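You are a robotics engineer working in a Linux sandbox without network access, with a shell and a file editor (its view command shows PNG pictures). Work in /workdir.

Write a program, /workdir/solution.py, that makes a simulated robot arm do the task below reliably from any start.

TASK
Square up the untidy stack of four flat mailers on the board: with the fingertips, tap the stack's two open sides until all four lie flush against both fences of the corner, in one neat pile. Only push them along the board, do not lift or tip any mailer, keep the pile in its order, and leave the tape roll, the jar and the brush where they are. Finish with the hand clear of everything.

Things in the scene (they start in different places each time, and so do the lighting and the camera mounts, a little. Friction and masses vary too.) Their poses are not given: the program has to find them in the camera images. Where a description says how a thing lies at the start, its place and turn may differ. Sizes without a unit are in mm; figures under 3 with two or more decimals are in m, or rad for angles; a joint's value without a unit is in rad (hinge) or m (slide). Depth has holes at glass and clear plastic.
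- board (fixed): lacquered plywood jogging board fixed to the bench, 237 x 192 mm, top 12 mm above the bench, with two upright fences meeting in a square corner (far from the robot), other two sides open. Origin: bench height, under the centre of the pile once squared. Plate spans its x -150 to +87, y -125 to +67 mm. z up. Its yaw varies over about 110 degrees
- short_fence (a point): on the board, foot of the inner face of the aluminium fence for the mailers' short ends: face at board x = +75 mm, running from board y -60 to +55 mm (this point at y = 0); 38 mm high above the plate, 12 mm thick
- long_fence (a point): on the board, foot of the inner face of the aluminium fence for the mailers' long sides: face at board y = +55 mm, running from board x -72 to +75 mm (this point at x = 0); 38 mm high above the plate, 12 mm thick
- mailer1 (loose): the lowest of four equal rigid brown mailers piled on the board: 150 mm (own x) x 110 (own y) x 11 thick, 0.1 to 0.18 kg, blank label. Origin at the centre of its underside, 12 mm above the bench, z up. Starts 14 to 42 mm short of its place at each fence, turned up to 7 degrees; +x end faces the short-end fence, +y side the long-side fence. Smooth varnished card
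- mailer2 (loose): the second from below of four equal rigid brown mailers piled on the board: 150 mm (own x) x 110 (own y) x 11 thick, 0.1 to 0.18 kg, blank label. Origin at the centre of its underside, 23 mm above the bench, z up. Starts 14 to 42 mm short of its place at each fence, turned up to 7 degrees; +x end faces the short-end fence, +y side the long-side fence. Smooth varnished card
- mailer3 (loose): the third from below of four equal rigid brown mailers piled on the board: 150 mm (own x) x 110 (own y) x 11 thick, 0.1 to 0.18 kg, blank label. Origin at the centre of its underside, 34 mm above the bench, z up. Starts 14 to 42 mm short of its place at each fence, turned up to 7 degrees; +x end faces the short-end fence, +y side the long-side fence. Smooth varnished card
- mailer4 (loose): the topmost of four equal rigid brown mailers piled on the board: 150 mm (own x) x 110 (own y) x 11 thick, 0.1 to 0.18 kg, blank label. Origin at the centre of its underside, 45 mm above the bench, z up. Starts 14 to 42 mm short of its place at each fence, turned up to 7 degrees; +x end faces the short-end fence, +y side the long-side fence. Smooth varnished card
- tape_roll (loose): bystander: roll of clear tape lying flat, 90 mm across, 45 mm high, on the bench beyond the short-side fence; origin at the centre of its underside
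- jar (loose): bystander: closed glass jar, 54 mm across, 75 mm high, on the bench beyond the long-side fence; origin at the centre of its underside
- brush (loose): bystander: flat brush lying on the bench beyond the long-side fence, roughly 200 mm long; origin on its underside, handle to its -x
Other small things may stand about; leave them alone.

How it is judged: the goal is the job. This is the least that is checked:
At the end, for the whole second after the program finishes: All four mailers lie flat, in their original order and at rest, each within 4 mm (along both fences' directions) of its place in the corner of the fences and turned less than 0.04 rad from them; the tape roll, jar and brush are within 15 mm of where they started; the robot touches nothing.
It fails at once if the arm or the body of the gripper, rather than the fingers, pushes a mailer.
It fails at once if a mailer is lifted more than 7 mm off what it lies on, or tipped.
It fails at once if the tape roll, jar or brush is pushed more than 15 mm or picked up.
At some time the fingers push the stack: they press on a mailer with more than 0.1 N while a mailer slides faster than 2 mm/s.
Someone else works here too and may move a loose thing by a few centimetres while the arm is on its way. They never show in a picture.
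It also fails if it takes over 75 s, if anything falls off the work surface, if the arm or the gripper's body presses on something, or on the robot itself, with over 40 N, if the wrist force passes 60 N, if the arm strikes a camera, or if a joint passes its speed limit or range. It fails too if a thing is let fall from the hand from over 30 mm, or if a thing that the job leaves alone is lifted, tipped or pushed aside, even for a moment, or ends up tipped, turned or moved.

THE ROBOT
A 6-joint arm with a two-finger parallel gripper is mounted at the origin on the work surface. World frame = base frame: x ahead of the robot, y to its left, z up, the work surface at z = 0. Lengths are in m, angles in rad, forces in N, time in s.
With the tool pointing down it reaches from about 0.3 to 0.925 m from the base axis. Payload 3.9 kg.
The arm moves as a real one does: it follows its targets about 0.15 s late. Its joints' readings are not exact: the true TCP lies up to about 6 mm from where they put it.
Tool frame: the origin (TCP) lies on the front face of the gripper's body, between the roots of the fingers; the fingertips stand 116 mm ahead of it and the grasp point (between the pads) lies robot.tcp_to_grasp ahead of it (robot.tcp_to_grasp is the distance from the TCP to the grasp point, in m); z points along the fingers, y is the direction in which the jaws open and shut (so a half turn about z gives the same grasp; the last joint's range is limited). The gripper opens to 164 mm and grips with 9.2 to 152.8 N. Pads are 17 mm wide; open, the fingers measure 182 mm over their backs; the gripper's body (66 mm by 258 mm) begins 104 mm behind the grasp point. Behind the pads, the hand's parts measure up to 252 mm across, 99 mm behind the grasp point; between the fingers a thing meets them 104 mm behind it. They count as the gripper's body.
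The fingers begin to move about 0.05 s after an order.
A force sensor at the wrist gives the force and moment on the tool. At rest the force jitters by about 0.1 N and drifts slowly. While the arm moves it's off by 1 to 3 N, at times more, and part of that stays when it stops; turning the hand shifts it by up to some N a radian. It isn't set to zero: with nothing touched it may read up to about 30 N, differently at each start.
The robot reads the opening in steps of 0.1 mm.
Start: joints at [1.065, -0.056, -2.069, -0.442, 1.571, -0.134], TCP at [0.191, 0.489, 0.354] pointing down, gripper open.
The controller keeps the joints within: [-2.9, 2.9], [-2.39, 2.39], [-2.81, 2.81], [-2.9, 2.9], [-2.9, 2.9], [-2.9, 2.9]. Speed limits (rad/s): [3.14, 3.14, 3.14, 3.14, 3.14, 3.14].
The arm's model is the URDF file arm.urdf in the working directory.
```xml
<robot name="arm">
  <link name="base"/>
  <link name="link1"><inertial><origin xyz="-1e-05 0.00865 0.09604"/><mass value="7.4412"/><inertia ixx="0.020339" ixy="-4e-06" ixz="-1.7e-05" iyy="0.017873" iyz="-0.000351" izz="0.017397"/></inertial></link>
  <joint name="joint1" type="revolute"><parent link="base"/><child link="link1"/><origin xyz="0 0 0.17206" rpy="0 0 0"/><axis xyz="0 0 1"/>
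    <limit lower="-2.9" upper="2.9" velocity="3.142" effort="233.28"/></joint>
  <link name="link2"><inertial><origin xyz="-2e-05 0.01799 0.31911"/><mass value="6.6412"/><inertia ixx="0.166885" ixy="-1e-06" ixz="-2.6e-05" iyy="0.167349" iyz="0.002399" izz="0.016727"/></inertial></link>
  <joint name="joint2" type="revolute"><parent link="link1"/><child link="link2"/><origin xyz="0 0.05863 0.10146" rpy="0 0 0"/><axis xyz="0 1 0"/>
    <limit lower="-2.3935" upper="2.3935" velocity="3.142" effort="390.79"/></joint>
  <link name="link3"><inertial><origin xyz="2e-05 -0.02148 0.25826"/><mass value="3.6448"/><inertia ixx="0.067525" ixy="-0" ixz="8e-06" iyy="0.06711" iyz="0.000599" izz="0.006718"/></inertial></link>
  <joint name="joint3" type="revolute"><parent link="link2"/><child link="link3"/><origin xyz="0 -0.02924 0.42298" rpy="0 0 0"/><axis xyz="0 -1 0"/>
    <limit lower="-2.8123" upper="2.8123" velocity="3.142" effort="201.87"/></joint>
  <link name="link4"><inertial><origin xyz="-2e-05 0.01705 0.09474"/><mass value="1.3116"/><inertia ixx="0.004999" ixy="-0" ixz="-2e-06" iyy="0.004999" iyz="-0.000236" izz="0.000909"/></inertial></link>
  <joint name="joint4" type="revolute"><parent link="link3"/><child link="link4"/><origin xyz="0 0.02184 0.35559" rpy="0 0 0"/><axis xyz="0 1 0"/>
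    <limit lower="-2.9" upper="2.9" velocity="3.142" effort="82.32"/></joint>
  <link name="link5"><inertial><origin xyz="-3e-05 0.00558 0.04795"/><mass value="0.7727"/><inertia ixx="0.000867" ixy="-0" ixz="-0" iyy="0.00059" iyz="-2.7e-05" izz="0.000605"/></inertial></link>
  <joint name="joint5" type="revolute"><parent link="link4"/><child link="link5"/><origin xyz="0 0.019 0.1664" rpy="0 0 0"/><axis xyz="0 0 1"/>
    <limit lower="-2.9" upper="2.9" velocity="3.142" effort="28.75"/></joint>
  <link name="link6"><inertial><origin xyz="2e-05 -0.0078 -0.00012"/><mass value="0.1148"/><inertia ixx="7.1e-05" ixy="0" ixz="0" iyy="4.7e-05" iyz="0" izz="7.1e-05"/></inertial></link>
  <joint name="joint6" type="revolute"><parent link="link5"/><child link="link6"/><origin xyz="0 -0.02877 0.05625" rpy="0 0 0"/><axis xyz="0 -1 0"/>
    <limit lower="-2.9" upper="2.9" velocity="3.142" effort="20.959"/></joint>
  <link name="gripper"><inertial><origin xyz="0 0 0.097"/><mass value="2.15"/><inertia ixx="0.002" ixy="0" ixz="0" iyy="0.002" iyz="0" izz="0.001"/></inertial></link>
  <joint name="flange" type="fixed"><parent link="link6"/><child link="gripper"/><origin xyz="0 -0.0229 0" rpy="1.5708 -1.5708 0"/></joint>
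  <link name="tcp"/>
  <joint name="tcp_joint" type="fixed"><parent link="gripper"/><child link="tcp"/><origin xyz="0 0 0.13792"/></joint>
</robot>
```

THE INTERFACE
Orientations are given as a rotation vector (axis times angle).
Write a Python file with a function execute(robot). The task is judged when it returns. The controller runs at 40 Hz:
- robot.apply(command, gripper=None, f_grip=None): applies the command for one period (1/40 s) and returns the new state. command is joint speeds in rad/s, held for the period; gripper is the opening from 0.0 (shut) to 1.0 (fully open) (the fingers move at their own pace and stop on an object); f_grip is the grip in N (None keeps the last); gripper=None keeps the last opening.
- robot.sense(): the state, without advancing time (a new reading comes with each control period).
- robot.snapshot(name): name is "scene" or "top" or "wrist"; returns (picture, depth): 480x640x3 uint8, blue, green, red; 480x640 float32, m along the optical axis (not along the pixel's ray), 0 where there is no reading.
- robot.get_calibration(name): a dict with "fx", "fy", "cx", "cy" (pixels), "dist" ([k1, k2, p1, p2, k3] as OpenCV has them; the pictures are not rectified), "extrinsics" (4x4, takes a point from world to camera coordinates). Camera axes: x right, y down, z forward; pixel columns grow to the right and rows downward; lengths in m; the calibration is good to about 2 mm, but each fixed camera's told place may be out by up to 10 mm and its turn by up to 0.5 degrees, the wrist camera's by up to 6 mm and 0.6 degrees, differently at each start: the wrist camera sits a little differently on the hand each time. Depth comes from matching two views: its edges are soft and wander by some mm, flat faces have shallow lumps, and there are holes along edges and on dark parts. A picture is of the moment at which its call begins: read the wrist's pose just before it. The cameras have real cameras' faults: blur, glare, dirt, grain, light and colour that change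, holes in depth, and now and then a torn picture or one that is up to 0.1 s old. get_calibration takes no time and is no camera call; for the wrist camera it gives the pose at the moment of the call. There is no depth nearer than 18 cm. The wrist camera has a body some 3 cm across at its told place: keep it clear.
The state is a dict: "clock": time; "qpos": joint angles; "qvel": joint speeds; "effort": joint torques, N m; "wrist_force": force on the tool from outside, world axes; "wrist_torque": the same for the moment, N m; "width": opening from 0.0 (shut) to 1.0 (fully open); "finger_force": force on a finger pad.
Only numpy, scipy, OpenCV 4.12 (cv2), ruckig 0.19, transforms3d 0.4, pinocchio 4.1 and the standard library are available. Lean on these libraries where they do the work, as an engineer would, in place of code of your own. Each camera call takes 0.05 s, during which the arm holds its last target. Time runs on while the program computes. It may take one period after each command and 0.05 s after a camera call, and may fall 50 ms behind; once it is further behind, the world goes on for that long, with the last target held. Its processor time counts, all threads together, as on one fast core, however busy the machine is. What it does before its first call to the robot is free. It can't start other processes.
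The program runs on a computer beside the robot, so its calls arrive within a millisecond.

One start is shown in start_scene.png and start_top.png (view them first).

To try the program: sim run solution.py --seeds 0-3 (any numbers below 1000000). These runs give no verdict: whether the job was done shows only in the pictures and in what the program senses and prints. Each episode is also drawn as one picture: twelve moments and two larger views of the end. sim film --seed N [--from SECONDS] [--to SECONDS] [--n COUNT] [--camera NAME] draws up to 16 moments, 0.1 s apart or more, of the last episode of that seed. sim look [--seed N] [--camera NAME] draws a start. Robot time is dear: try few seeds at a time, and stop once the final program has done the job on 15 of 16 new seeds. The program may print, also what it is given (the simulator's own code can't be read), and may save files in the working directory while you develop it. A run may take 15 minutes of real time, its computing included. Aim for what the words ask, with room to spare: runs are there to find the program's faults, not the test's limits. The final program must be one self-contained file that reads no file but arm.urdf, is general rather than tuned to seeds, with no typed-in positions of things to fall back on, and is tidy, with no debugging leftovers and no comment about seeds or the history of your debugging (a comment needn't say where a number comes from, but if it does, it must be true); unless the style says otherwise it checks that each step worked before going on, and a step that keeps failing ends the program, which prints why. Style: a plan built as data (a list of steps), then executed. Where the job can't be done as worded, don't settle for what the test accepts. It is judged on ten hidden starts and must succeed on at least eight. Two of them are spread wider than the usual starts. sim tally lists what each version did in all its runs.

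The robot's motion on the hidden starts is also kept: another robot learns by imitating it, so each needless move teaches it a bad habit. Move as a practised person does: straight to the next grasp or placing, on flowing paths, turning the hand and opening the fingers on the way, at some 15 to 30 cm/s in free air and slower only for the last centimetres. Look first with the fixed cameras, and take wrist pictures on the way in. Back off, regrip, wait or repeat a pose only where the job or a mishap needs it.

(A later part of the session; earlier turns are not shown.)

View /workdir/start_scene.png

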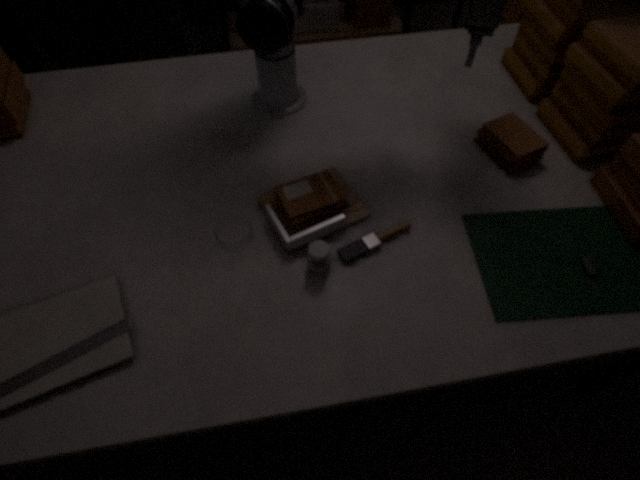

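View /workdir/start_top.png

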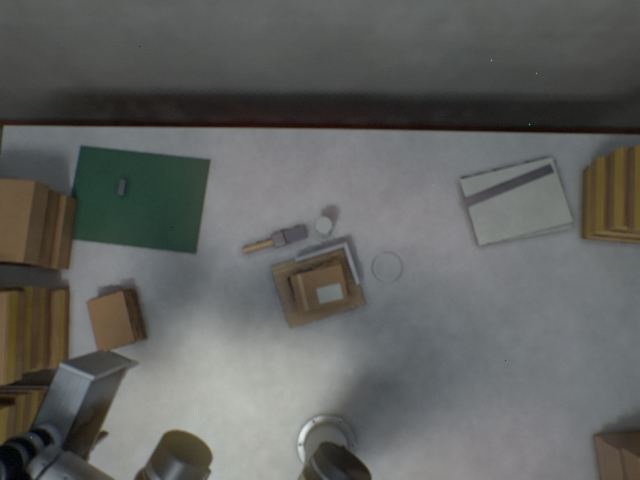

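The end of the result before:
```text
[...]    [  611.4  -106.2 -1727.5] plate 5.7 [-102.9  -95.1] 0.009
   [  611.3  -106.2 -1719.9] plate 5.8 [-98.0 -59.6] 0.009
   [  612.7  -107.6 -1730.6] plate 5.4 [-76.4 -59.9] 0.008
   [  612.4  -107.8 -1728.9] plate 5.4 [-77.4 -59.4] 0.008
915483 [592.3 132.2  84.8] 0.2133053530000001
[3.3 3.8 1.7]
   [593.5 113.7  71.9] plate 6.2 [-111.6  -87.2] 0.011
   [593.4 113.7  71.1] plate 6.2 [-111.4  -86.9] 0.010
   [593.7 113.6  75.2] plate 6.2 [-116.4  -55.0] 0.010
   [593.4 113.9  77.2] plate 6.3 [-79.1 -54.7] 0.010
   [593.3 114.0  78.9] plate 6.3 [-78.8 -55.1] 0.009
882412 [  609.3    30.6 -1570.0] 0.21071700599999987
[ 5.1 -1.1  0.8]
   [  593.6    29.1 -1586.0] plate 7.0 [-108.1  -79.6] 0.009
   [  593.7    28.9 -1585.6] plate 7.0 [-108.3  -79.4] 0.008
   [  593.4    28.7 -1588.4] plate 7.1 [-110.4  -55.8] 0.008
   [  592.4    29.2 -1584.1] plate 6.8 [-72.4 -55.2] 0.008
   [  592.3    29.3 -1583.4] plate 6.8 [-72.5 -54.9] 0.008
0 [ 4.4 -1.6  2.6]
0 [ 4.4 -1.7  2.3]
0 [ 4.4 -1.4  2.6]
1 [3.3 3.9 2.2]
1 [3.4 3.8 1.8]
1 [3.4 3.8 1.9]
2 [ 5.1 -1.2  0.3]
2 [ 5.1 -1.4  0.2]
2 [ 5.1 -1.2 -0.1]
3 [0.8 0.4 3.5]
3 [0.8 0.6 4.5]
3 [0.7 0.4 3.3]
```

```bash
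cd /workdir; python - <<'E'
s=open('solution.py').read()
def rep(a,b):
    global s
    assert s.count(a)==1,a
    s=s.replace(a,b)
rep("TIP_ROUNDING = 0.0055       # soft depth edges make the fingers look this much shorter\n",
"""
# Depth edges are soft, and dropping their pixels makes things look smaller.
FINGER_SHRINK = 0.008
PILE_SHRINK = 0.002
""")
rep("FINGER_LENGTH - TIP_ROUNDING","FINGER_LENGTH - FINGER_SHRINK")
rep("axis=0)[strays]","axis=0)[strays] - PILE_SHRINK")
rep("FLUSH_TOLERANCE = 0.002","FLUSH_TOLERANCE = 0.003")
rep("(-0.094, 0.0, 0.155)","(-0.115, -0.070, 0.200)")
rep("def measure(self):","def measure(self, side):")
chk='''        if self.edges[side.axis] < self.to_local(self.arm.target)[side.axis] - 0.025:
            raise StepFailed("the pile reaches the edge of the picture")
'''
rep(chk,"")
rep("        self.edges = pile_edges(points, heights, self.board)\n","        self.edges = pile_edges(points, heights, self.board)\n"+chk)
s=s[:s.index("def squaring_plan")]+'''def look(side):
    return [Step(Job.go_to_view, (side,)), Step(Job.measure, (side,))]


def square(sides):
    """Steps that push the given sides home, the long one first, and check the pile."""
    plan = [Step(Job.come_down, (sides[0],)), Step(Job.push, (sides[0],))]
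    if len(sides) == 2:
        plan += [Step(Job.round_corner), Step(Job.push, (SHORT,))]
    return plan + look(sides[-1]) + [Step(Job.check_pile)]


def recovery(job, step, rest):
    """The plan to go on with after a step has failed."""
    if step in SURVEY:
        return [step] + rest
    if step.action in (Job.go_to_view, Job.measure):
        return look(*step.args) + rest
    sides = job.open_sides()
    return square(sides) if step.action is Job.check_pile else look(sides[0]) + square(sides)


def execute(robot):
    cv2.setNumThreads(1)
    job = Job(robot)
    plan = SURVEY + look(LONG) + square([LONG, SHORT])
    failures = Counter()
    while plan:
        step = plan.pop(0)
        try:
            step.action(job, *step.args)
        except StepFailed as reason:
            name = step.action.__name__
            failures[name] += 1
            print(f"{name} failed: {reason}")
            if failures[name] == MAX_TRIES:
                print(f"Giving up: {name} failed {MAX_TRIES} times.")
                return
            plan = recovery(job, step, plan)
    print("The pile is squared against both fences.")
'''
open('solution.py','w').write(s)
E
cat > dev/trace.py <<'E'

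def _wrap(name):
    f=getattr(Job,name)
    def g(j,*a):
        try: return f(j,*a)
        finally:
            if j.board is not None:
                x=''
                if name in('find_board','measure'): x='board %s plate %.1f'%((j.board*1e3).round(1),j.bench_z*1e3+12)
                if name in('measure','round_corner'): x+=' over %.1f %.1f'%(j.overhang(SHORT)*1e3,j.overhang(LONG)*1e3)
                if name=='push': x='at %s cmd %s'%((j.to_local(j.arm.poses[-1])[:3]*1e3).round(1),(j.to_local(j.arm.target)[:3]*1e3).round(1))
                if name[0]=='a': x=(j.wrist_offset*1e3).round(1)
                print('%.2f'%j.arm.robot.sense()['clock'],name,x)
    g.__name__=name; setattr(Job,name,g)
for _n in 'find_board align_wrist_camera measure come_down push round_corner'.split(): _wrap(_n)
SURVEY[:]=[Step(Job.find_board), Step(Job.align_wrist_camera)]
E
cat > dev/go.sh <<'E'
cd /workdir; cat solution.py dev/trace.py dev/rec.py > dev/run.py; sim run dev/run.py --seeds $1 | grep -v drawn | sed 's/peaks (.*): //' | tee dev/last.txt; mv rec_* dev/; python dev/fin.py $(awk '$1=="rec"{print $2}' dev/last.txt)
E
cat > dev/fin.py <<'E'
import sys,pickle,cv2,numpy as np
o=[]
for t in sys.argv[1:]:
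    log,p=pickle.load(open(f'dev/rec_{t}.pkl','rb')); im=p[-1][3][0][20:240,170:370]
    g=np.clip(np.log(.45)/np.log(np.median(im)/256),.4,4); im=((im/255)**g*255).astype('u1')
    im=cv2.resize(im,None,fx=2.5,fy=2.5,interpolation=cv2.INTER_CUBIC); cv2.putText(im,t,(5,20),0,.7,(0,0,255),2); o.append(im)
while len(o)%4: o.append(o[0]*0)
cv2.imwrite('pics/a.png',np.vstack([np.hstack(o[i:i+4]) for i in range(0,len(o),4)]))
E
sh dev/go.sh 0-3
```

View /workdir/pics/a.png

```text
seed 0: ran (18.6 s, 0.23 s of it while the program computed)
  {'wrist_N': 32.95, 'joint_speed': 0.56}
  printed:
    0.28 find_board board [  623.1  -107.5 -1718.2] plate 12.0
    0.33 align_wrist_camera [ 4.5 -1.8 -1.2]
    3.65 measure board [  611.3  -106.2 -1720.4] plate 9.6 over 30.8 44.8
    4.95 come_down 
    6.65 push at [-27.8 -69.6  17.6] cmd [-28.  -68.5  19.1]
    8.20 round_corner  over 30.8 0.0
    10.10 push at [-85.4   0.8  18.2] cmd [-81.6  -0.1  17.4]
    11.97 measure board [  612.1  -106.8 -1733.8] plate 10.3 over 2.4 8.3
    check_pile failed: the long side sticks out by 8.3 mm
    13.97 come_down 
    15.82 push at [ -2.4 -63.3  17.2] cmd [ -2.4 -60.4  19. ]
    17.30 measure board [  611.5  -106.5 -1723. ] plate 9.7 over 2.8 0.3
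    The pile is squared against both fences.
    rec 181600
seed 1: ran (13.8 s, 0.23 s of it while the program computed)
  {'wrist_N': 43.1, 'joint_speed': 0.58}
  printed:
    0.28 find_board board [592.3 132.2  84.8] plate 12.0
    0.33 align_wrist_camera [ 3.5  3.9 -0.8]
    3.42 measure board [593.6 113.7  71.5] plate 8.6 over 39.0 42.1
    4.75 come_down 
    6.92 push at [-27.7 -63.   18.1] cmd [-28.  -59.6  17.6]
    8.50 round_corner  over 39.0 0.0
    10.62 push at [-81.9  -0.2  17.6] cmd [-81.   -0.1  19. ]
    12.50 measure board [594.3 115.   77.4] plate 8.7 over 0.5 0.8
    The pile is squared against both fences.
    rec 915483
seed 2: ran (13.47 s, 0.23 s of it while the program computed)
  {'wrist_N': 33.52, 'joint_speed': 0.56}
  printed:
    0.28 find_board board [  609.4    30.4 -1573.4] plate 12.0
    0.33 align_wrist_camera [ 5.1 -1.2 -2.6]
    3.20 measure board [  593.4    28.9 -1585.3] plate 10.5 over 35.0 26.5
    4.47 come_down 
    6.60 push at [-27.5 -63.1  17.2] cmd [-28.  -61.3  19. ]
    8.15 round_corner  over 37.7 0.0
    10.28 push at [-82.9  -0.2  17.9] cmd [-79.4  -0.2  17.5]
    12.18 measure board [  591.4    28.6 -1590.8] plate 10.4 over -1.3 1.3
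    The pile is squared against both fences.
    rec 882412
seed 3: ran (14.23 s, 0.23 s of it while the program computed)
  {'wrist_N': 37.67, 'joint_speed': 0.58}
  printed:
    0.28 find_board board [ 625.6  -28.2 -622.4] plate 12.0
    0.33 align_wrist_camera [0.9 0.6 0.5]
    3.78 measure board [ 618.3  -22.2 -639.2] plate 10.3 over 33.2 38.4
    5.03 come_down 
    7.31 push at [-26.5 -62.4  17.9] cmd [-28.  -59.2  17.6]
    8.86 round_corner  over 36.2 0.0
    11.06 push at [-81.8   0.1  17.4] cmd [-80.5  -0.2  19. ]
    12.93 measure board [ 618.6  -22.  -633.1] plate 10.4 over 0.4 0.4
    The pile is squared against both fences.
    rec 500701
4 run
```

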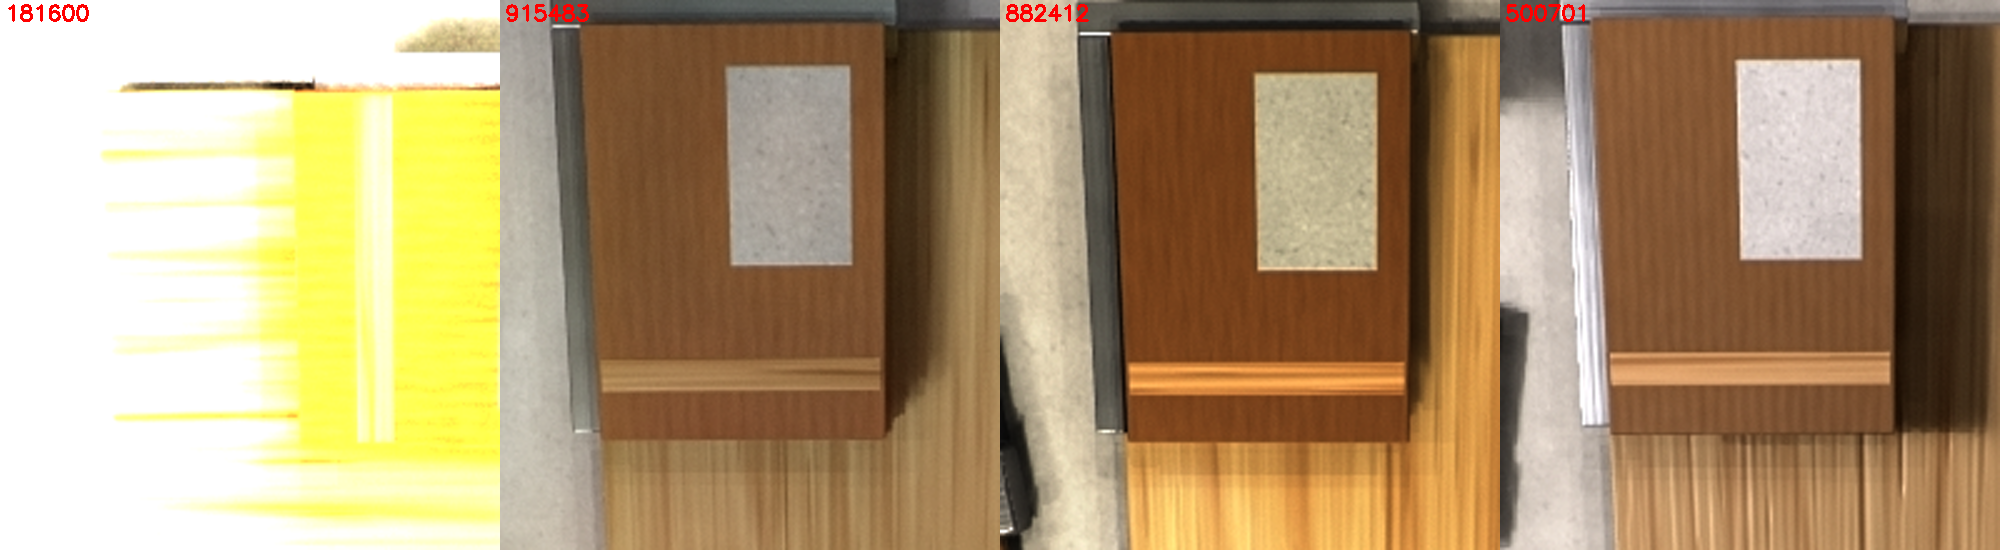

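```bash
cd /workdir; python dev/f.py 181600 4.95 6.8 1 | tail -48; echo;python dev/f.py 181600 8.2 10.2 2 | tail -16; echo;  python dev/f.py 915483 8.5 10.8 1 | tail -36; echo;  python dev/f.py 915483 4.75 7.1 2 | tail -14
```

```text
5.58 [31.3 -0.0 -0.6] [24.9  0.1 -0.9] rot [-0.1  1.1 -0.0] F [-0.5  0.5 -0.2] M [ -8.0 -14.9   3.4] 50.0
5.60 [32.5 -0.0 -0.7] [26.2  0.1 -0.9] rot [-0.1  1.1 -0.0] F [-0.5  0.6 -0.2] M [ -4.2 -16.0   2.9] 50.0
5.62 [33.7 -0.0 -0.7] [27.4  0.1 -0.9] rot [-0.1  1.1 -0.1] F [-0.8  0.4 -0.0] M [ -6.3 -17.2   4.8] 50.0
5.65 [34.9 -0.0 -0.7] [28.7  0.1 -1.0] rot [-0.1  1.1 -0.1] F [-0.8  0.5 -0.5] M [ -6.6 -17.3   2.4] 50.0
5.67 [35.9 -0.0 -0.7] [29.9  0.1 -1.0] rot [-0.1  1.2 -0.1] F [ 0.3  0.3 -0.5] M [ -4.1 -15.7   4.1] 50.0
5.70 [36.9 -0.0 -0.8] [31.2  0.1 -1.0] rot [-0.1  1.2 -0.1] F [-0.3  0.7 -0.5] M [ -4.5 -13.6   2.8] 50.0
5.72 [37.8 -0.0 -0.8] [32.4  0.1 -1.1] rot [-0.2  1.2 -0.0] F [-0.0  0.8 -1.2] M [ -3.2 -35.4   6.4] 50.0
5.75 [38.7 -0.0 -0.8] [33.5  0.1 -1.1] rot [-0.1  1.1  0.0] F [-0.4  0.9 -0.5] M [ -7.2 -25.1   5.0] 50.0
5.78 [39.5 -0.0 -0.8] [34.7  0.1 -1.1] rot [-0.1  1.1 -0.0] F [-0.4  1.0 -0.5] M [ -6.9 -26.7   6.3] 50.0
5.80 [40.2 -0.0 -0.8] [35.7  0.1 -1.1] rot [-0.1  1.1 -0.0] F [-0.1  0.6 -0.0] M [ -4.9 -23.8   6.1] 50.0
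5.83 [40.8 -0.0 -0.8] [36.7  0.1 -1.1] rot [-0.1  1.1 -0.1] F [-0.5  0.8  0.1] M [  1.6 -36.5   4.2] 50.0
5.85 [41.5 -0.0 -0.8] [37.6  0.0 -1.1] rot [-0.1  1.0 -0.1] F [-0.8  0.3  0.1] M [  6.9 -38.6   1.5] 50.0
5.88 [42.0 -0.0 -0.9] [38.5  0.0 -1.1] rot [-0.1  1.0 -0.1] F [-0.8  0.6 -0.4] M [  4.3 -38.9   3.2] 50.0
5.90 [42.5 -0.0 -0.9] [39.3  0.0 -1.1] rot [-0.1  0.9 -0.1] F [-0.7  0.8 -0.1] M [  6.0 -36.4   3.3] 50.0
5.92 [43.0 -0.0 -0.9] [40.0  0.0 -1.1] rot [-0.1  0.9 -0.1] F [-0.4  0.1 -0.1] M [  5.3 -34.5   2.8] 50.0
5.95 [43.5 -0.0 -0.9] [40.7  0.0 -1.1] rot [-0.1  0.9 -0.1] F [-0.3  0.1  0.4] M [  4.3 -34.7   2.4] 50.0
5.97 [43.9 -0.0 -0.9] [41.3  0.0 -1.2] rot [-0.1  0.9 -0.1] F [-0.7  0.4  0.4] M [  6.0 -34.4   3.5] 50.0
6.00 [44.3 -0.0 -0.9] [42.0  0.0 -1.2] rot [-0.1  0.9 -0.1] F [-0.3 -0.2  0.3] M [  3.3 -33.4   2.2] 50.0
6.03 [44.6 -0.0 -0.9] [42.5  0.0 -1.2] rot [-0.1  0.9 -0.1] F [-0.8 -0.1  0.4] M [  6.3 -33.7   2.8] 50.0
6.05 [45.0 -0.0 -0.9] [43.1  0.0 -1.2] rot [-0.1  1.0 -0.1] F [-0.9  0.2  0.6] M [  4.2 -34.3   2.3] 50.0
6.08 [45.3 -0.0 -0.9] [43.6  0.0 -1.2] rot [-0.1  1.0 -0.1] F [-0.9 -0.1  0.6] M [  4.4 -32.6   2.4] 50.0
6.10 [45.6 -0.0 -0.9] [44.0  0.0 -1.3] rot [-0.1  1.0 -0.1] F [-0.9 -0.3  0.4] M [  3.7 -39.4   3.1] 50.0
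6.12 [45.9 -0.0 -0.9] [44.4  0.0 -1.3] rot [-0.1  1.1 -0.1] F [-1.0 -0.0  0.8] M [  4.7 -34.1   1.9] 50.0
6.15 [46.2 -0.0 -0.9] [44.8  0.0 -1.3] rot [-0.1  1.1 -0.1] F [-0.9  0.1  0.7] M [  4.8 -35.4   1.3] 50.0
6.17 [46.5 -0.0 -0.9] [45.2  0.0 -1.3] rot [-0.1  1.1 -0.1] F [-1.2  0.4  0.5] M [ -1.8 -39.5   0.9] 50.0
6.20 [46.8 -0.0 -0.9] [45.5  0.0 -1.3] rot [-0.1  1.1 -0.1] F [-1.1  0.3  0.7] M [ -0.4 -39.3   1.6] 50.0
6.22 [47.1 -0.0 -1.0] [45.8  0.0 -1.3] rot [-0.1  1.0 -0.1] F [-1.8  1.0  0.8] M [ -9.5 -56.4   3.1] 50.0
6.25 [47.4 -0.0 -1.0] [46.1  0.1 -1.3] rot [-0.1  0.8  0.0] F [-4.2  1.2 -0.9] M [ -18.6 -113.9    3.1] 50.0
6.28 [47.7 -0.0 -1.0] [46.2  0.1 -1.2] rot [-0.2  0.6  0.1] F [-8.2  1.0 -5.3] M [ -14.5 -216.3    4.7] 50.0
6.30 [47.9 -0.0 -1.0] [46.4  0.1 -1.2] rot [-0.3  0.3  0.1] F [-12.1   1.3  -9.2] M [ -10.8 -310.5    5.4] 50.0
6.33 [48.0 -0.0 -1.1] [46.5  0.1 -1.1] rot [-0.4 -0.0  0.1] F [-13.6   1.3 -10.7] M [  -8.8 -357.5    0.8] 50.0
6.35 [48.0 -0.0 -1.2] [46.6  0.2 -1.1] rot [-0.5 -0.3  0.0] F [-14.9   1.0 -12.1] M [ -15.3 -392.8    0.3] 50.0
6.38 [48.0 -0.0 -1.3] [46.7  0.2 -1.0] rot [-0.6 -0.6 -0.0] F [-18.0   0.8 -15.0] M [  -5.4 -482.2    0.2] 50.0
6.40 [48.0 -0.0 -1.4] [46.8  0.2 -1.0] rot [-0.7 -0.9 -0.1] F [-20.3   0.9 -16.9] M [  -5.9 -529.1   -1.3] 50.0
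6.42 [48.0 -0.0 -1.5] [46.9  0.2 -1.0] rot [-0.8 -1.0 -0.1] F [-16.8   1.1 -12.2] M [ -13.1 -443.1   -4.9] 50.0
6.45 [48.0 -0.0 -1.6] [46.9  0.2 -1.0] rot [-0.8 -1.2 -0.1] F [-16.1   1.0 -11.6] M [ -14.5 -429.4   -4.4] 50.0
6.47 [48.0 -0.0 -1.7] [47.0  0.2 -1.0] rot [-0.8 -1.4 -0.2] F [-16.7   0.9 -12.5] M [ -16.5 -443.0   -6.2] 50.0
6.50 [48.0 -0.0 -1.8] [47.0  0.2 -1.0] rot [-0.8 -1.6 -0.2] F [-17.4   0.9 -13.6] M [ -13.5 -463.3   -7.5] 50.0
6.53 [48.0 -0.0 -2.0] [47.0  0.2 -1.0] rot [-0.8 -1.8 -0.2] F [-18.2   1.2 -14.7] M [ -13.3 -474.8   -6.3] 50.0
6.55 [48.0 -0.0 -2.1] [47.0  0.2 -1.0] rot [-0.8 -1.9 -0.2] F [-18.5   1.2 -15.9] M [ -12.7 -487.6   -7.7] 50.0
6.58 [48.0 -0.0 -2.2] [47.0  0.2 -1.0] rot [-0.8 -2.1 -0.2] F [-18.3   1.2 -15.4] M [ -14.2 -480.4   -7.1] 50.0
6.60 [48.0 -0.0 -2.3] [47.0  0.2 -1.0] rot [-0.8 -2.2 -0.2] F [-17.0   1.3 -13.9] M [ -15.8 -451.7   -6.4] 50.0
6.62 [48.0 -0.0 -2.5] [47.0  0.2 -1.0] rot [-0.7 -2.4 -0.2] F [-15.7   1.2 -11.7] M [ -17.6 -410.9   -3.8] 50.0
6.65 [48.0 -0.0 -2.5] [47.0  0.2 -1.1] rot [-0.7 -2.5 -0.2] F [-13.6   1.3  -8.9] M [ -20.5 -366.3   -3.9] 50.0
6.72 [48.0 -0.0 -2.5] [46.9  0.2 -1.2] rot [-0.6 -2.9 -0.2] F [-9.2  0.4 -3.7] M [  -3.6 -260.4   -2.6] 50.0
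6.75 [48.0 -0.0 -2.5] [46.9  0.2 -1.2] rot [-0.6 -3.0 -0.2] F [-9.0  0.3 -3.3] M [  -3.0 -251.3   -2.4] 50.0
6.78 [47.9 -0.0 -2.5] [46.9  0.2 -1.2] rot [-0.6 -3.0 -0.2] F [-8.7  0.6 -2.7] M [  -1.9 -240.4   -1.1] 50.0
6.80 [47.7 -0.0 -2.5] [46.9  0.2 -1.2] rot [-0.6 -3.1 -0.2] F [-8.5  0.4 -2.5] M [  -1.5 -234.4   -1.3] 50.0

9.45 [35.9  0.0 -0.7] [34.2 -0.4 -1.1] rot [ 1.0  0.0 -0.1] F [-2.5  2.8  1.4] M [-74.8 -85.3  11.2] 50.0
9.50 [36.5  0.0 -0.8] [34.8 -0.4 -1.1] rot [ 0.9  0.0 -0.1] F [-2.7  3.4  1.6] M [-79.9 -94.3   7.4] 50.0
9.55 [37.1  0.0 -0.8] [35.2 -0.4 -1.2] rot [ 1.1 -0.4 -0.4] F [-4.6  1.6  2.5] M [ -43.7 -142.5   -2.5] 50.0
9.60 [37.7  0.0 -0.8] [35.4 -0.5 -1.3] rot [ 1.3 -1.3 -0.7] F [-5.8  0.9  2.3] M [ -34.6 -179.0   -5.6] 50.0
9.65 [38.2  0.0 -0.8] [35.6 -0.5 -1.3] rot [ 1.4 -2.4 -0.9] F [-6.9  1.1  2.5] M [ -33.4 -214.0   -6.8] 50.0
9.70 [38.7  0.0 -0.8] [35.7 -0.6 -1.3] rot [ 1.5 -3.3 -1.3] F [-8.1  0.7  2.7] M [ -21.4 -240.6  -11.8] 50.0
9.75 [39.1  0.0 -0.8] [35.9 -0.7 -1.4] rot [ 1.7 -4.0 -1.6] F [-8.8  0.4  2.7] M [ -10.0 -264.7  -15.0] 50.0
9.80 [39.4  0.0 -0.8] [36.1 -0.7 -1.5] rot [ 1.9 -4.6 -1.8] F [-9.9 -0.2  2.8] M [  -1.4 -285.9  -17.1] 50.0
9.85 [39.7  0.0 -0.8] [36.3 -0.8 -1.5] rot [ 2.1 -5.1 -2.0] F [-10.6  -0.5   2.5] M [   4.3 -305.3  -18.3] 50.1
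9.90 [39.9  0.0 -0.8] [36.5 -0.8 -1.6] rot [ 2.2 -5.5 -2.1] F [-11.1  -0.4   2.9] M [  11.4 -317.0  -20.6] 50.1
9.95 [40.1  0.0 -0.8] [36.6 -0.9 -1.6] rot [ 2.3 -5.9 -2.3] F [-11.4  -0.4   2.4] M [   3.9 -328.4  -19.5] 50.1
10.00 [40.3  0.0 -0.8] [36.7 -0.9 -1.7] rot [ 2.4 -6.2 -2.4] F [-11.6  -0.7   2.6] M [  13.6 -330.7  -19.8] 50.1
10.05 [40.5  0.0 -0.8] [36.8 -0.9 -1.7] rot [ 2.4 -6.4 -2.5] F [-12.1  -0.5   2.7] M [   9.7 -349.4  -19.2] 50.1
10.10 [40.6  0.0 -0.8] [36.9 -0.9 -1.7] rot [ 2.4 -6.8 -2.5] F [-12.6  -0.6   2.5] M [  11.1 -361.5  -18.4] 50.1
10.15 [40.5  0.0 -0.8] [36.9 -0.9 -1.7] rot [ 2.4 -7.2 -2.6] F [-13.1  -0.6   2.7] M [  12.5 -371.6  -19.4] 50.1
10.20 [40.2  0.0 -0.8] [36.9 -0.9 -1.7] rot [ 2.4 -7.4 -2.7] F [-13.1  -0.6   2.5] M [  10.6 -377.7  -16.9] 50.1

9.93 [43.9  0.0 -1.0] [42.4  0.0 -1.1] rot [-0.2  0.5 -0.0] F [-6.7  1.5 -2.5] M [ -23.4 -163.0   -0.3] 50.0
9.95 [44.2  0.0 -1.0] [42.7  0.0 -1.1] rot [-0.2  0.3 -0.0] F [-8.8  1.6 -4.6] M [ -26.1 -215.8    0.7] 50.0
9.97 [44.4  0.0 -1.0] [42.8  0.0 -1.1] rot [-0.2  0.1 -0.0] F [-10.7   1.4  -6.7] M [ -25.2 -265.6    1.0] 50.0
10.00 [44.6  0.0 -1.1] [43.0  0.0 -1.1] rot [-0.2 -0.0 -0.0] F [-10.7   1.4  -6.8] M [ -24.5 -267.5    0.6] 50.0
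10.03 [44.7  0.0 -1.1] [43.3  0.0 -1.1] rot [-0.2 -0.1 -0.0] F [-8.8  1.6 -4.9] M [ -23.0 -220.4   -0.9] 50.0
10.05 [45.0  0.0 -1.2] [43.6  0.1 -1.1] rot [-0.2  0.0 -0.0] F [-4.9  1.2 -1.5] M [ -21.5 -129.0    0.6] 50.0
10.07 [45.3  0.0 -1.2] [44.0  0.0 -1.2] rot [-0.2  0.2 -0.0] F [-3.7  1.4  0.6] M [ -19.1 -103.8   -0.8] 50.0
10.10 [45.6  0.0 -1.2] [44.2  0.0 -1.2] rot [-0.2  0.1 -0.0] F [-3.9  1.2  1.2] M [ -19.6 -104.4   -0.3] 50.0
10.12 [45.9  0.0 -1.2] [44.4  0.0 -1.2] rot [-0.2  0.0 -0.0] F [-4.7  1.2  0.3] M [ -20.4 -119.4    0.5] 50.0
10.15 [46.2  0.0 -1.2] [44.7  0.0 -1.2] rot [-0.2 -0.0 -0.0] F [-4.6  1.3  0.6] M [ -18.5 -115.9    0.3] 50.0
10.18 [46.5  0.0 -1.2] [44.9  0.0 -1.2] rot [-0.2  0.0 -0.0] F [-3.9  1.1  1.6] M [-17.3 -98.0  -0.4] 50.0
10.20 [46.8  0.0 -1.2] [45.2  0.0 -1.2] rot [-0.2  0.0 -0.0] F [-3.5  1.3  1.8] M [-17.6 -92.5   0.1] 50.0
10.22 [47.1  0.0 -1.2] [45.6  0.0 -1.2] rot [-0.2  0.1 -0.0] F [-3.5  1.4  2.4] M [-14.9 -90.5   0.2] 50.0
10.25 [47.4  0.0 -1.2] [45.9  0.0 -1.3] rot [-0.2  0.2 -0.0] F [-3.3  1.4  2.5] M [-15.6 -86.6  -0.3] 50.0
10.28 [47.7  0.0 -1.2] [46.2  0.0 -1.3] rot [-0.2  0.3 -0.0] F [-3.4  1.7  2.6] M [-15.1 -86.2   0.1] 50.0
10.30 [48.0  0.0 -1.2] [46.5  0.0 -1.3] rot [-0.2  0.4 -0.0] F [-3.7  1.6  2.5] M [ -15.2 -106.7   -0.7] 50.0
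10.32 [48.3  0.0 -1.2] [46.8  0.0 -1.3] rot [-0.2  0.3 -0.0] F [-3.9  1.6  2.4] M [ -15.1 -106.9    1.2] 50.0
10.35 [48.6  0.0 -1.2] [47.1  0.0 -1.3] rot [-0.2  0.3 -0.0] F [-4.1  1.5  2.5] M [ -15.5 -102.7   -1.0] 50.0
10.38 [48.9  0.0 -1.2] [47.5  0.0 -1.4] rot [-0.2  0.4 -0.0] F [-3.7  1.3  2.7] M [-13.9 -97.8  -1.9] 50.0
10.40 [49.2  0.0 -1.2] [47.8  0.0 -1.4] rot [-0.2  0.6 -0.0] F [-3.4  1.1  2.5] M [-19.0 -89.0  -0.3] 50.0
10.43 [49.5  0.0 -1.3] [48.0  0.1 -1.4] rot [-0.3  0.4 -0.0] F [-8.1  2.4  1.3] M [ -35.5 -219.5   12.4] 50.0
10.45 [49.7  0.0 -1.3] [48.1  0.1 -1.2] rot [-0.3 -0.2  0.0] F [-12.8   2.0  -6.2] M [ -37.4 -325.3   11.8] 50.0
10.47 [49.8  0.0 -1.3] [48.1  0.1 -1.2] rot [-0.4 -0.5  0.1] F [-19.9   1.9 -13.3] M [ -42.0 -507.1   22.4] 50.0
10.50 [49.8  0.0 -1.4] [48.2  0.1 -1.1] rot [-0.4 -0.9  0.3] F [-24.7   1.6 -18.7] M [ -44.7 -627.6   24.8] 50.0
10.53 [49.8  0.0 -1.6] [48.2  0.1 -1.1] rot [-0.4 -1.2  0.4] F [-28.8   1.5 -22.9] M [ -45.9 -724.0   28.8] 50.0
10.55 [49.7  0.0 -1.8] [48.2  0.1 -1.1] rot [-0.4 -1.4  0.4] F [-31.3   1.4 -26.5] M [ -45.8 -795.3   30.3] 50.0
10.57 [49.5  0.0 -2.0] [48.2  0.1 -1.1] rot [-0.4 -1.7  0.4] F [-33.4   1.4 -29.1] M [ -48.6 -838.9   30.9] 50.0
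10.60 [49.3  0.0 -2.3] [48.2  0.1 -1.1] rot [-0.4 -1.9  0.4] F [-34.1   1.3 -31.4] M [ -47.8 -865.6   33.2] 50.0
10.62 [49.1  0.0 -2.5] [48.2  0.1 -1.1] rot [-0.4 -2.0  0.4] F [-32.1   1.2 -28.4] M [ -45.1 -813.4   30.6] 50.0
10.65 [49.1  0.0 -2.5] [48.2  0.1 -1.1] rot [-0.4 -2.2  0.4] F [-26.4   1.0 -21.1] M [ -40.1 -671.8   28.4] 50.0
10.68 [49.0  0.0 -2.5] [48.1  0.1 -1.2] rot [-0.4 -2.4  0.4] F [-20.0   1.1 -12.5] M [ -30.2 -508.9   22.3] 50.0
10.70 [48.9  0.0 -2.5] [48.1  0.1 -1.2] rot [-0.4 -2.6  0.4] F [-16.1   1.4  -7.9] M [ -26.5 -413.4   20.5] 50.0
10.72 [48.7  0.0 -2.5] [48.1  0.1 -1.2] rot [-0.4 -2.7  0.4] F [-13.4   1.5  -3.9] M [ -20.5 -343.3   16.3] 50.0
10.75 [48.3  0.0 -2.5] [48.1  0.1 -1.3] rot [-0.4 -2.8  0.4] F [-10.9   1.3  -1.5] M [ -15.5 -285.9   13.0] 50.0
10.78 [47.7  0.0 -2.5] [48.1  0.1 -1.3] rot [-0.4 -2.8  0.4] F [-9.6  1.3  1.2] M [  -8.7 -251.6    9.8] 50.0
10.80 [46.9  0.0 -2.6] [48.1  0.1 -1.3] rot [-0.4 -2.8  0.4] F [-9.5  1.1  2.6] M [  -4.1 -244.5    8.3] 50.0

6.40 [49.2  0.0 -1.0] [47.4  0.5 -1.4] rot [-1.1 -0.4  0.1] F [-2.8 -0.1  2.0] M [ -6.3 -82.0   2.6] 50.0
6.45 [49.8  0.0 -1.0] [48.0  0.5 -1.4] rot [-1.1 -0.4  0.0] F [-3.7 -0.1  2.5] M [ -3.2 -95.9   0.2] 50.0
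6.50 [50.4  0.0 -1.0] [48.6  0.4 -1.4] rot [-1.1 -0.4  0.1] F [-4.7  0.3  2.6] M [ -13.0 -124.2    3.7] 50.0
6.55 [51.0  0.0 -1.0] [49.1  0.5 -1.4] rot [-1.2 -0.5  0.4] F [-5.7  2.0  2.3] M [ -62.7 -163.0    9.6] 50.0
6.60 [51.6  0.0 -1.0] [49.5  0.5 -1.5] rot [-1.3 -0.7  0.5] F [-6.0  1.9  2.2] M [ -62.2 -161.8    9.1] 50.0
6.65 [52.2  0.0 -1.0] [50.0  0.5 -1.5] rot [-1.3 -0.9  0.7] F [-6.3  2.1  2.2] M [ -67.0 -168.3    9.5] 50.0
6.70 [52.7  0.0 -1.1] [50.2  0.4 -1.5] rot [-1.2 -2.0  0.8] F [-8.7  1.5  2.2] M [ -59.9 -228.1   11.1] 50.0
6.75 [53.1  0.0 -1.1] [50.4  0.4 -1.5] rot [-1.1 -3.0  1.0] F [-9.3  1.3  2.0] M [ -44.1 -255.1   10.6] 50.0
6.80 [53.5  0.0 -1.1] [50.5  0.4 -1.5] rot [-1.0 -4.0  1.2] F [-11.1   1.4   2.7] M [ -53.9 -294.7   10.0] 50.0
6.85 [53.7  0.0 -1.1] [50.5  0.4 -1.6] rot [-0.9 -5.0  1.5] F [-12.7   1.9   2.4] M [ -63.2 -330.5    8.3] 50.0
6.90 [53.8  0.0 -1.1] [50.5  0.3 -1.6] rot [-0.9 -5.8  1.7] F [-13.9   2.1   2.4] M [ -71.7 -355.5    6.7] 50.0
7.00 [53.8  0.0 -1.1] [50.4  0.3 -1.6] rot [-0.9 -6.8  1.9] F [-15.0   2.5   2.3] M [ -76.6 -382.1    5.3] 50.0
7.05 [53.7  0.0 -1.1] [50.4  0.3 -1.6] rot [-0.8 -7.0  2.0] F [-15.4   2.7   2.5] M [ -78.7 -385.2    2.7] 50.0
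7.10 [53.1 -0.1 -1.1] [50.4  0.3 -1.6] rot [-0.8 -7.0  2.0] F [-15.3   2.6   2.4] M [ -76.4 -384.1    1.9] 50.0
```

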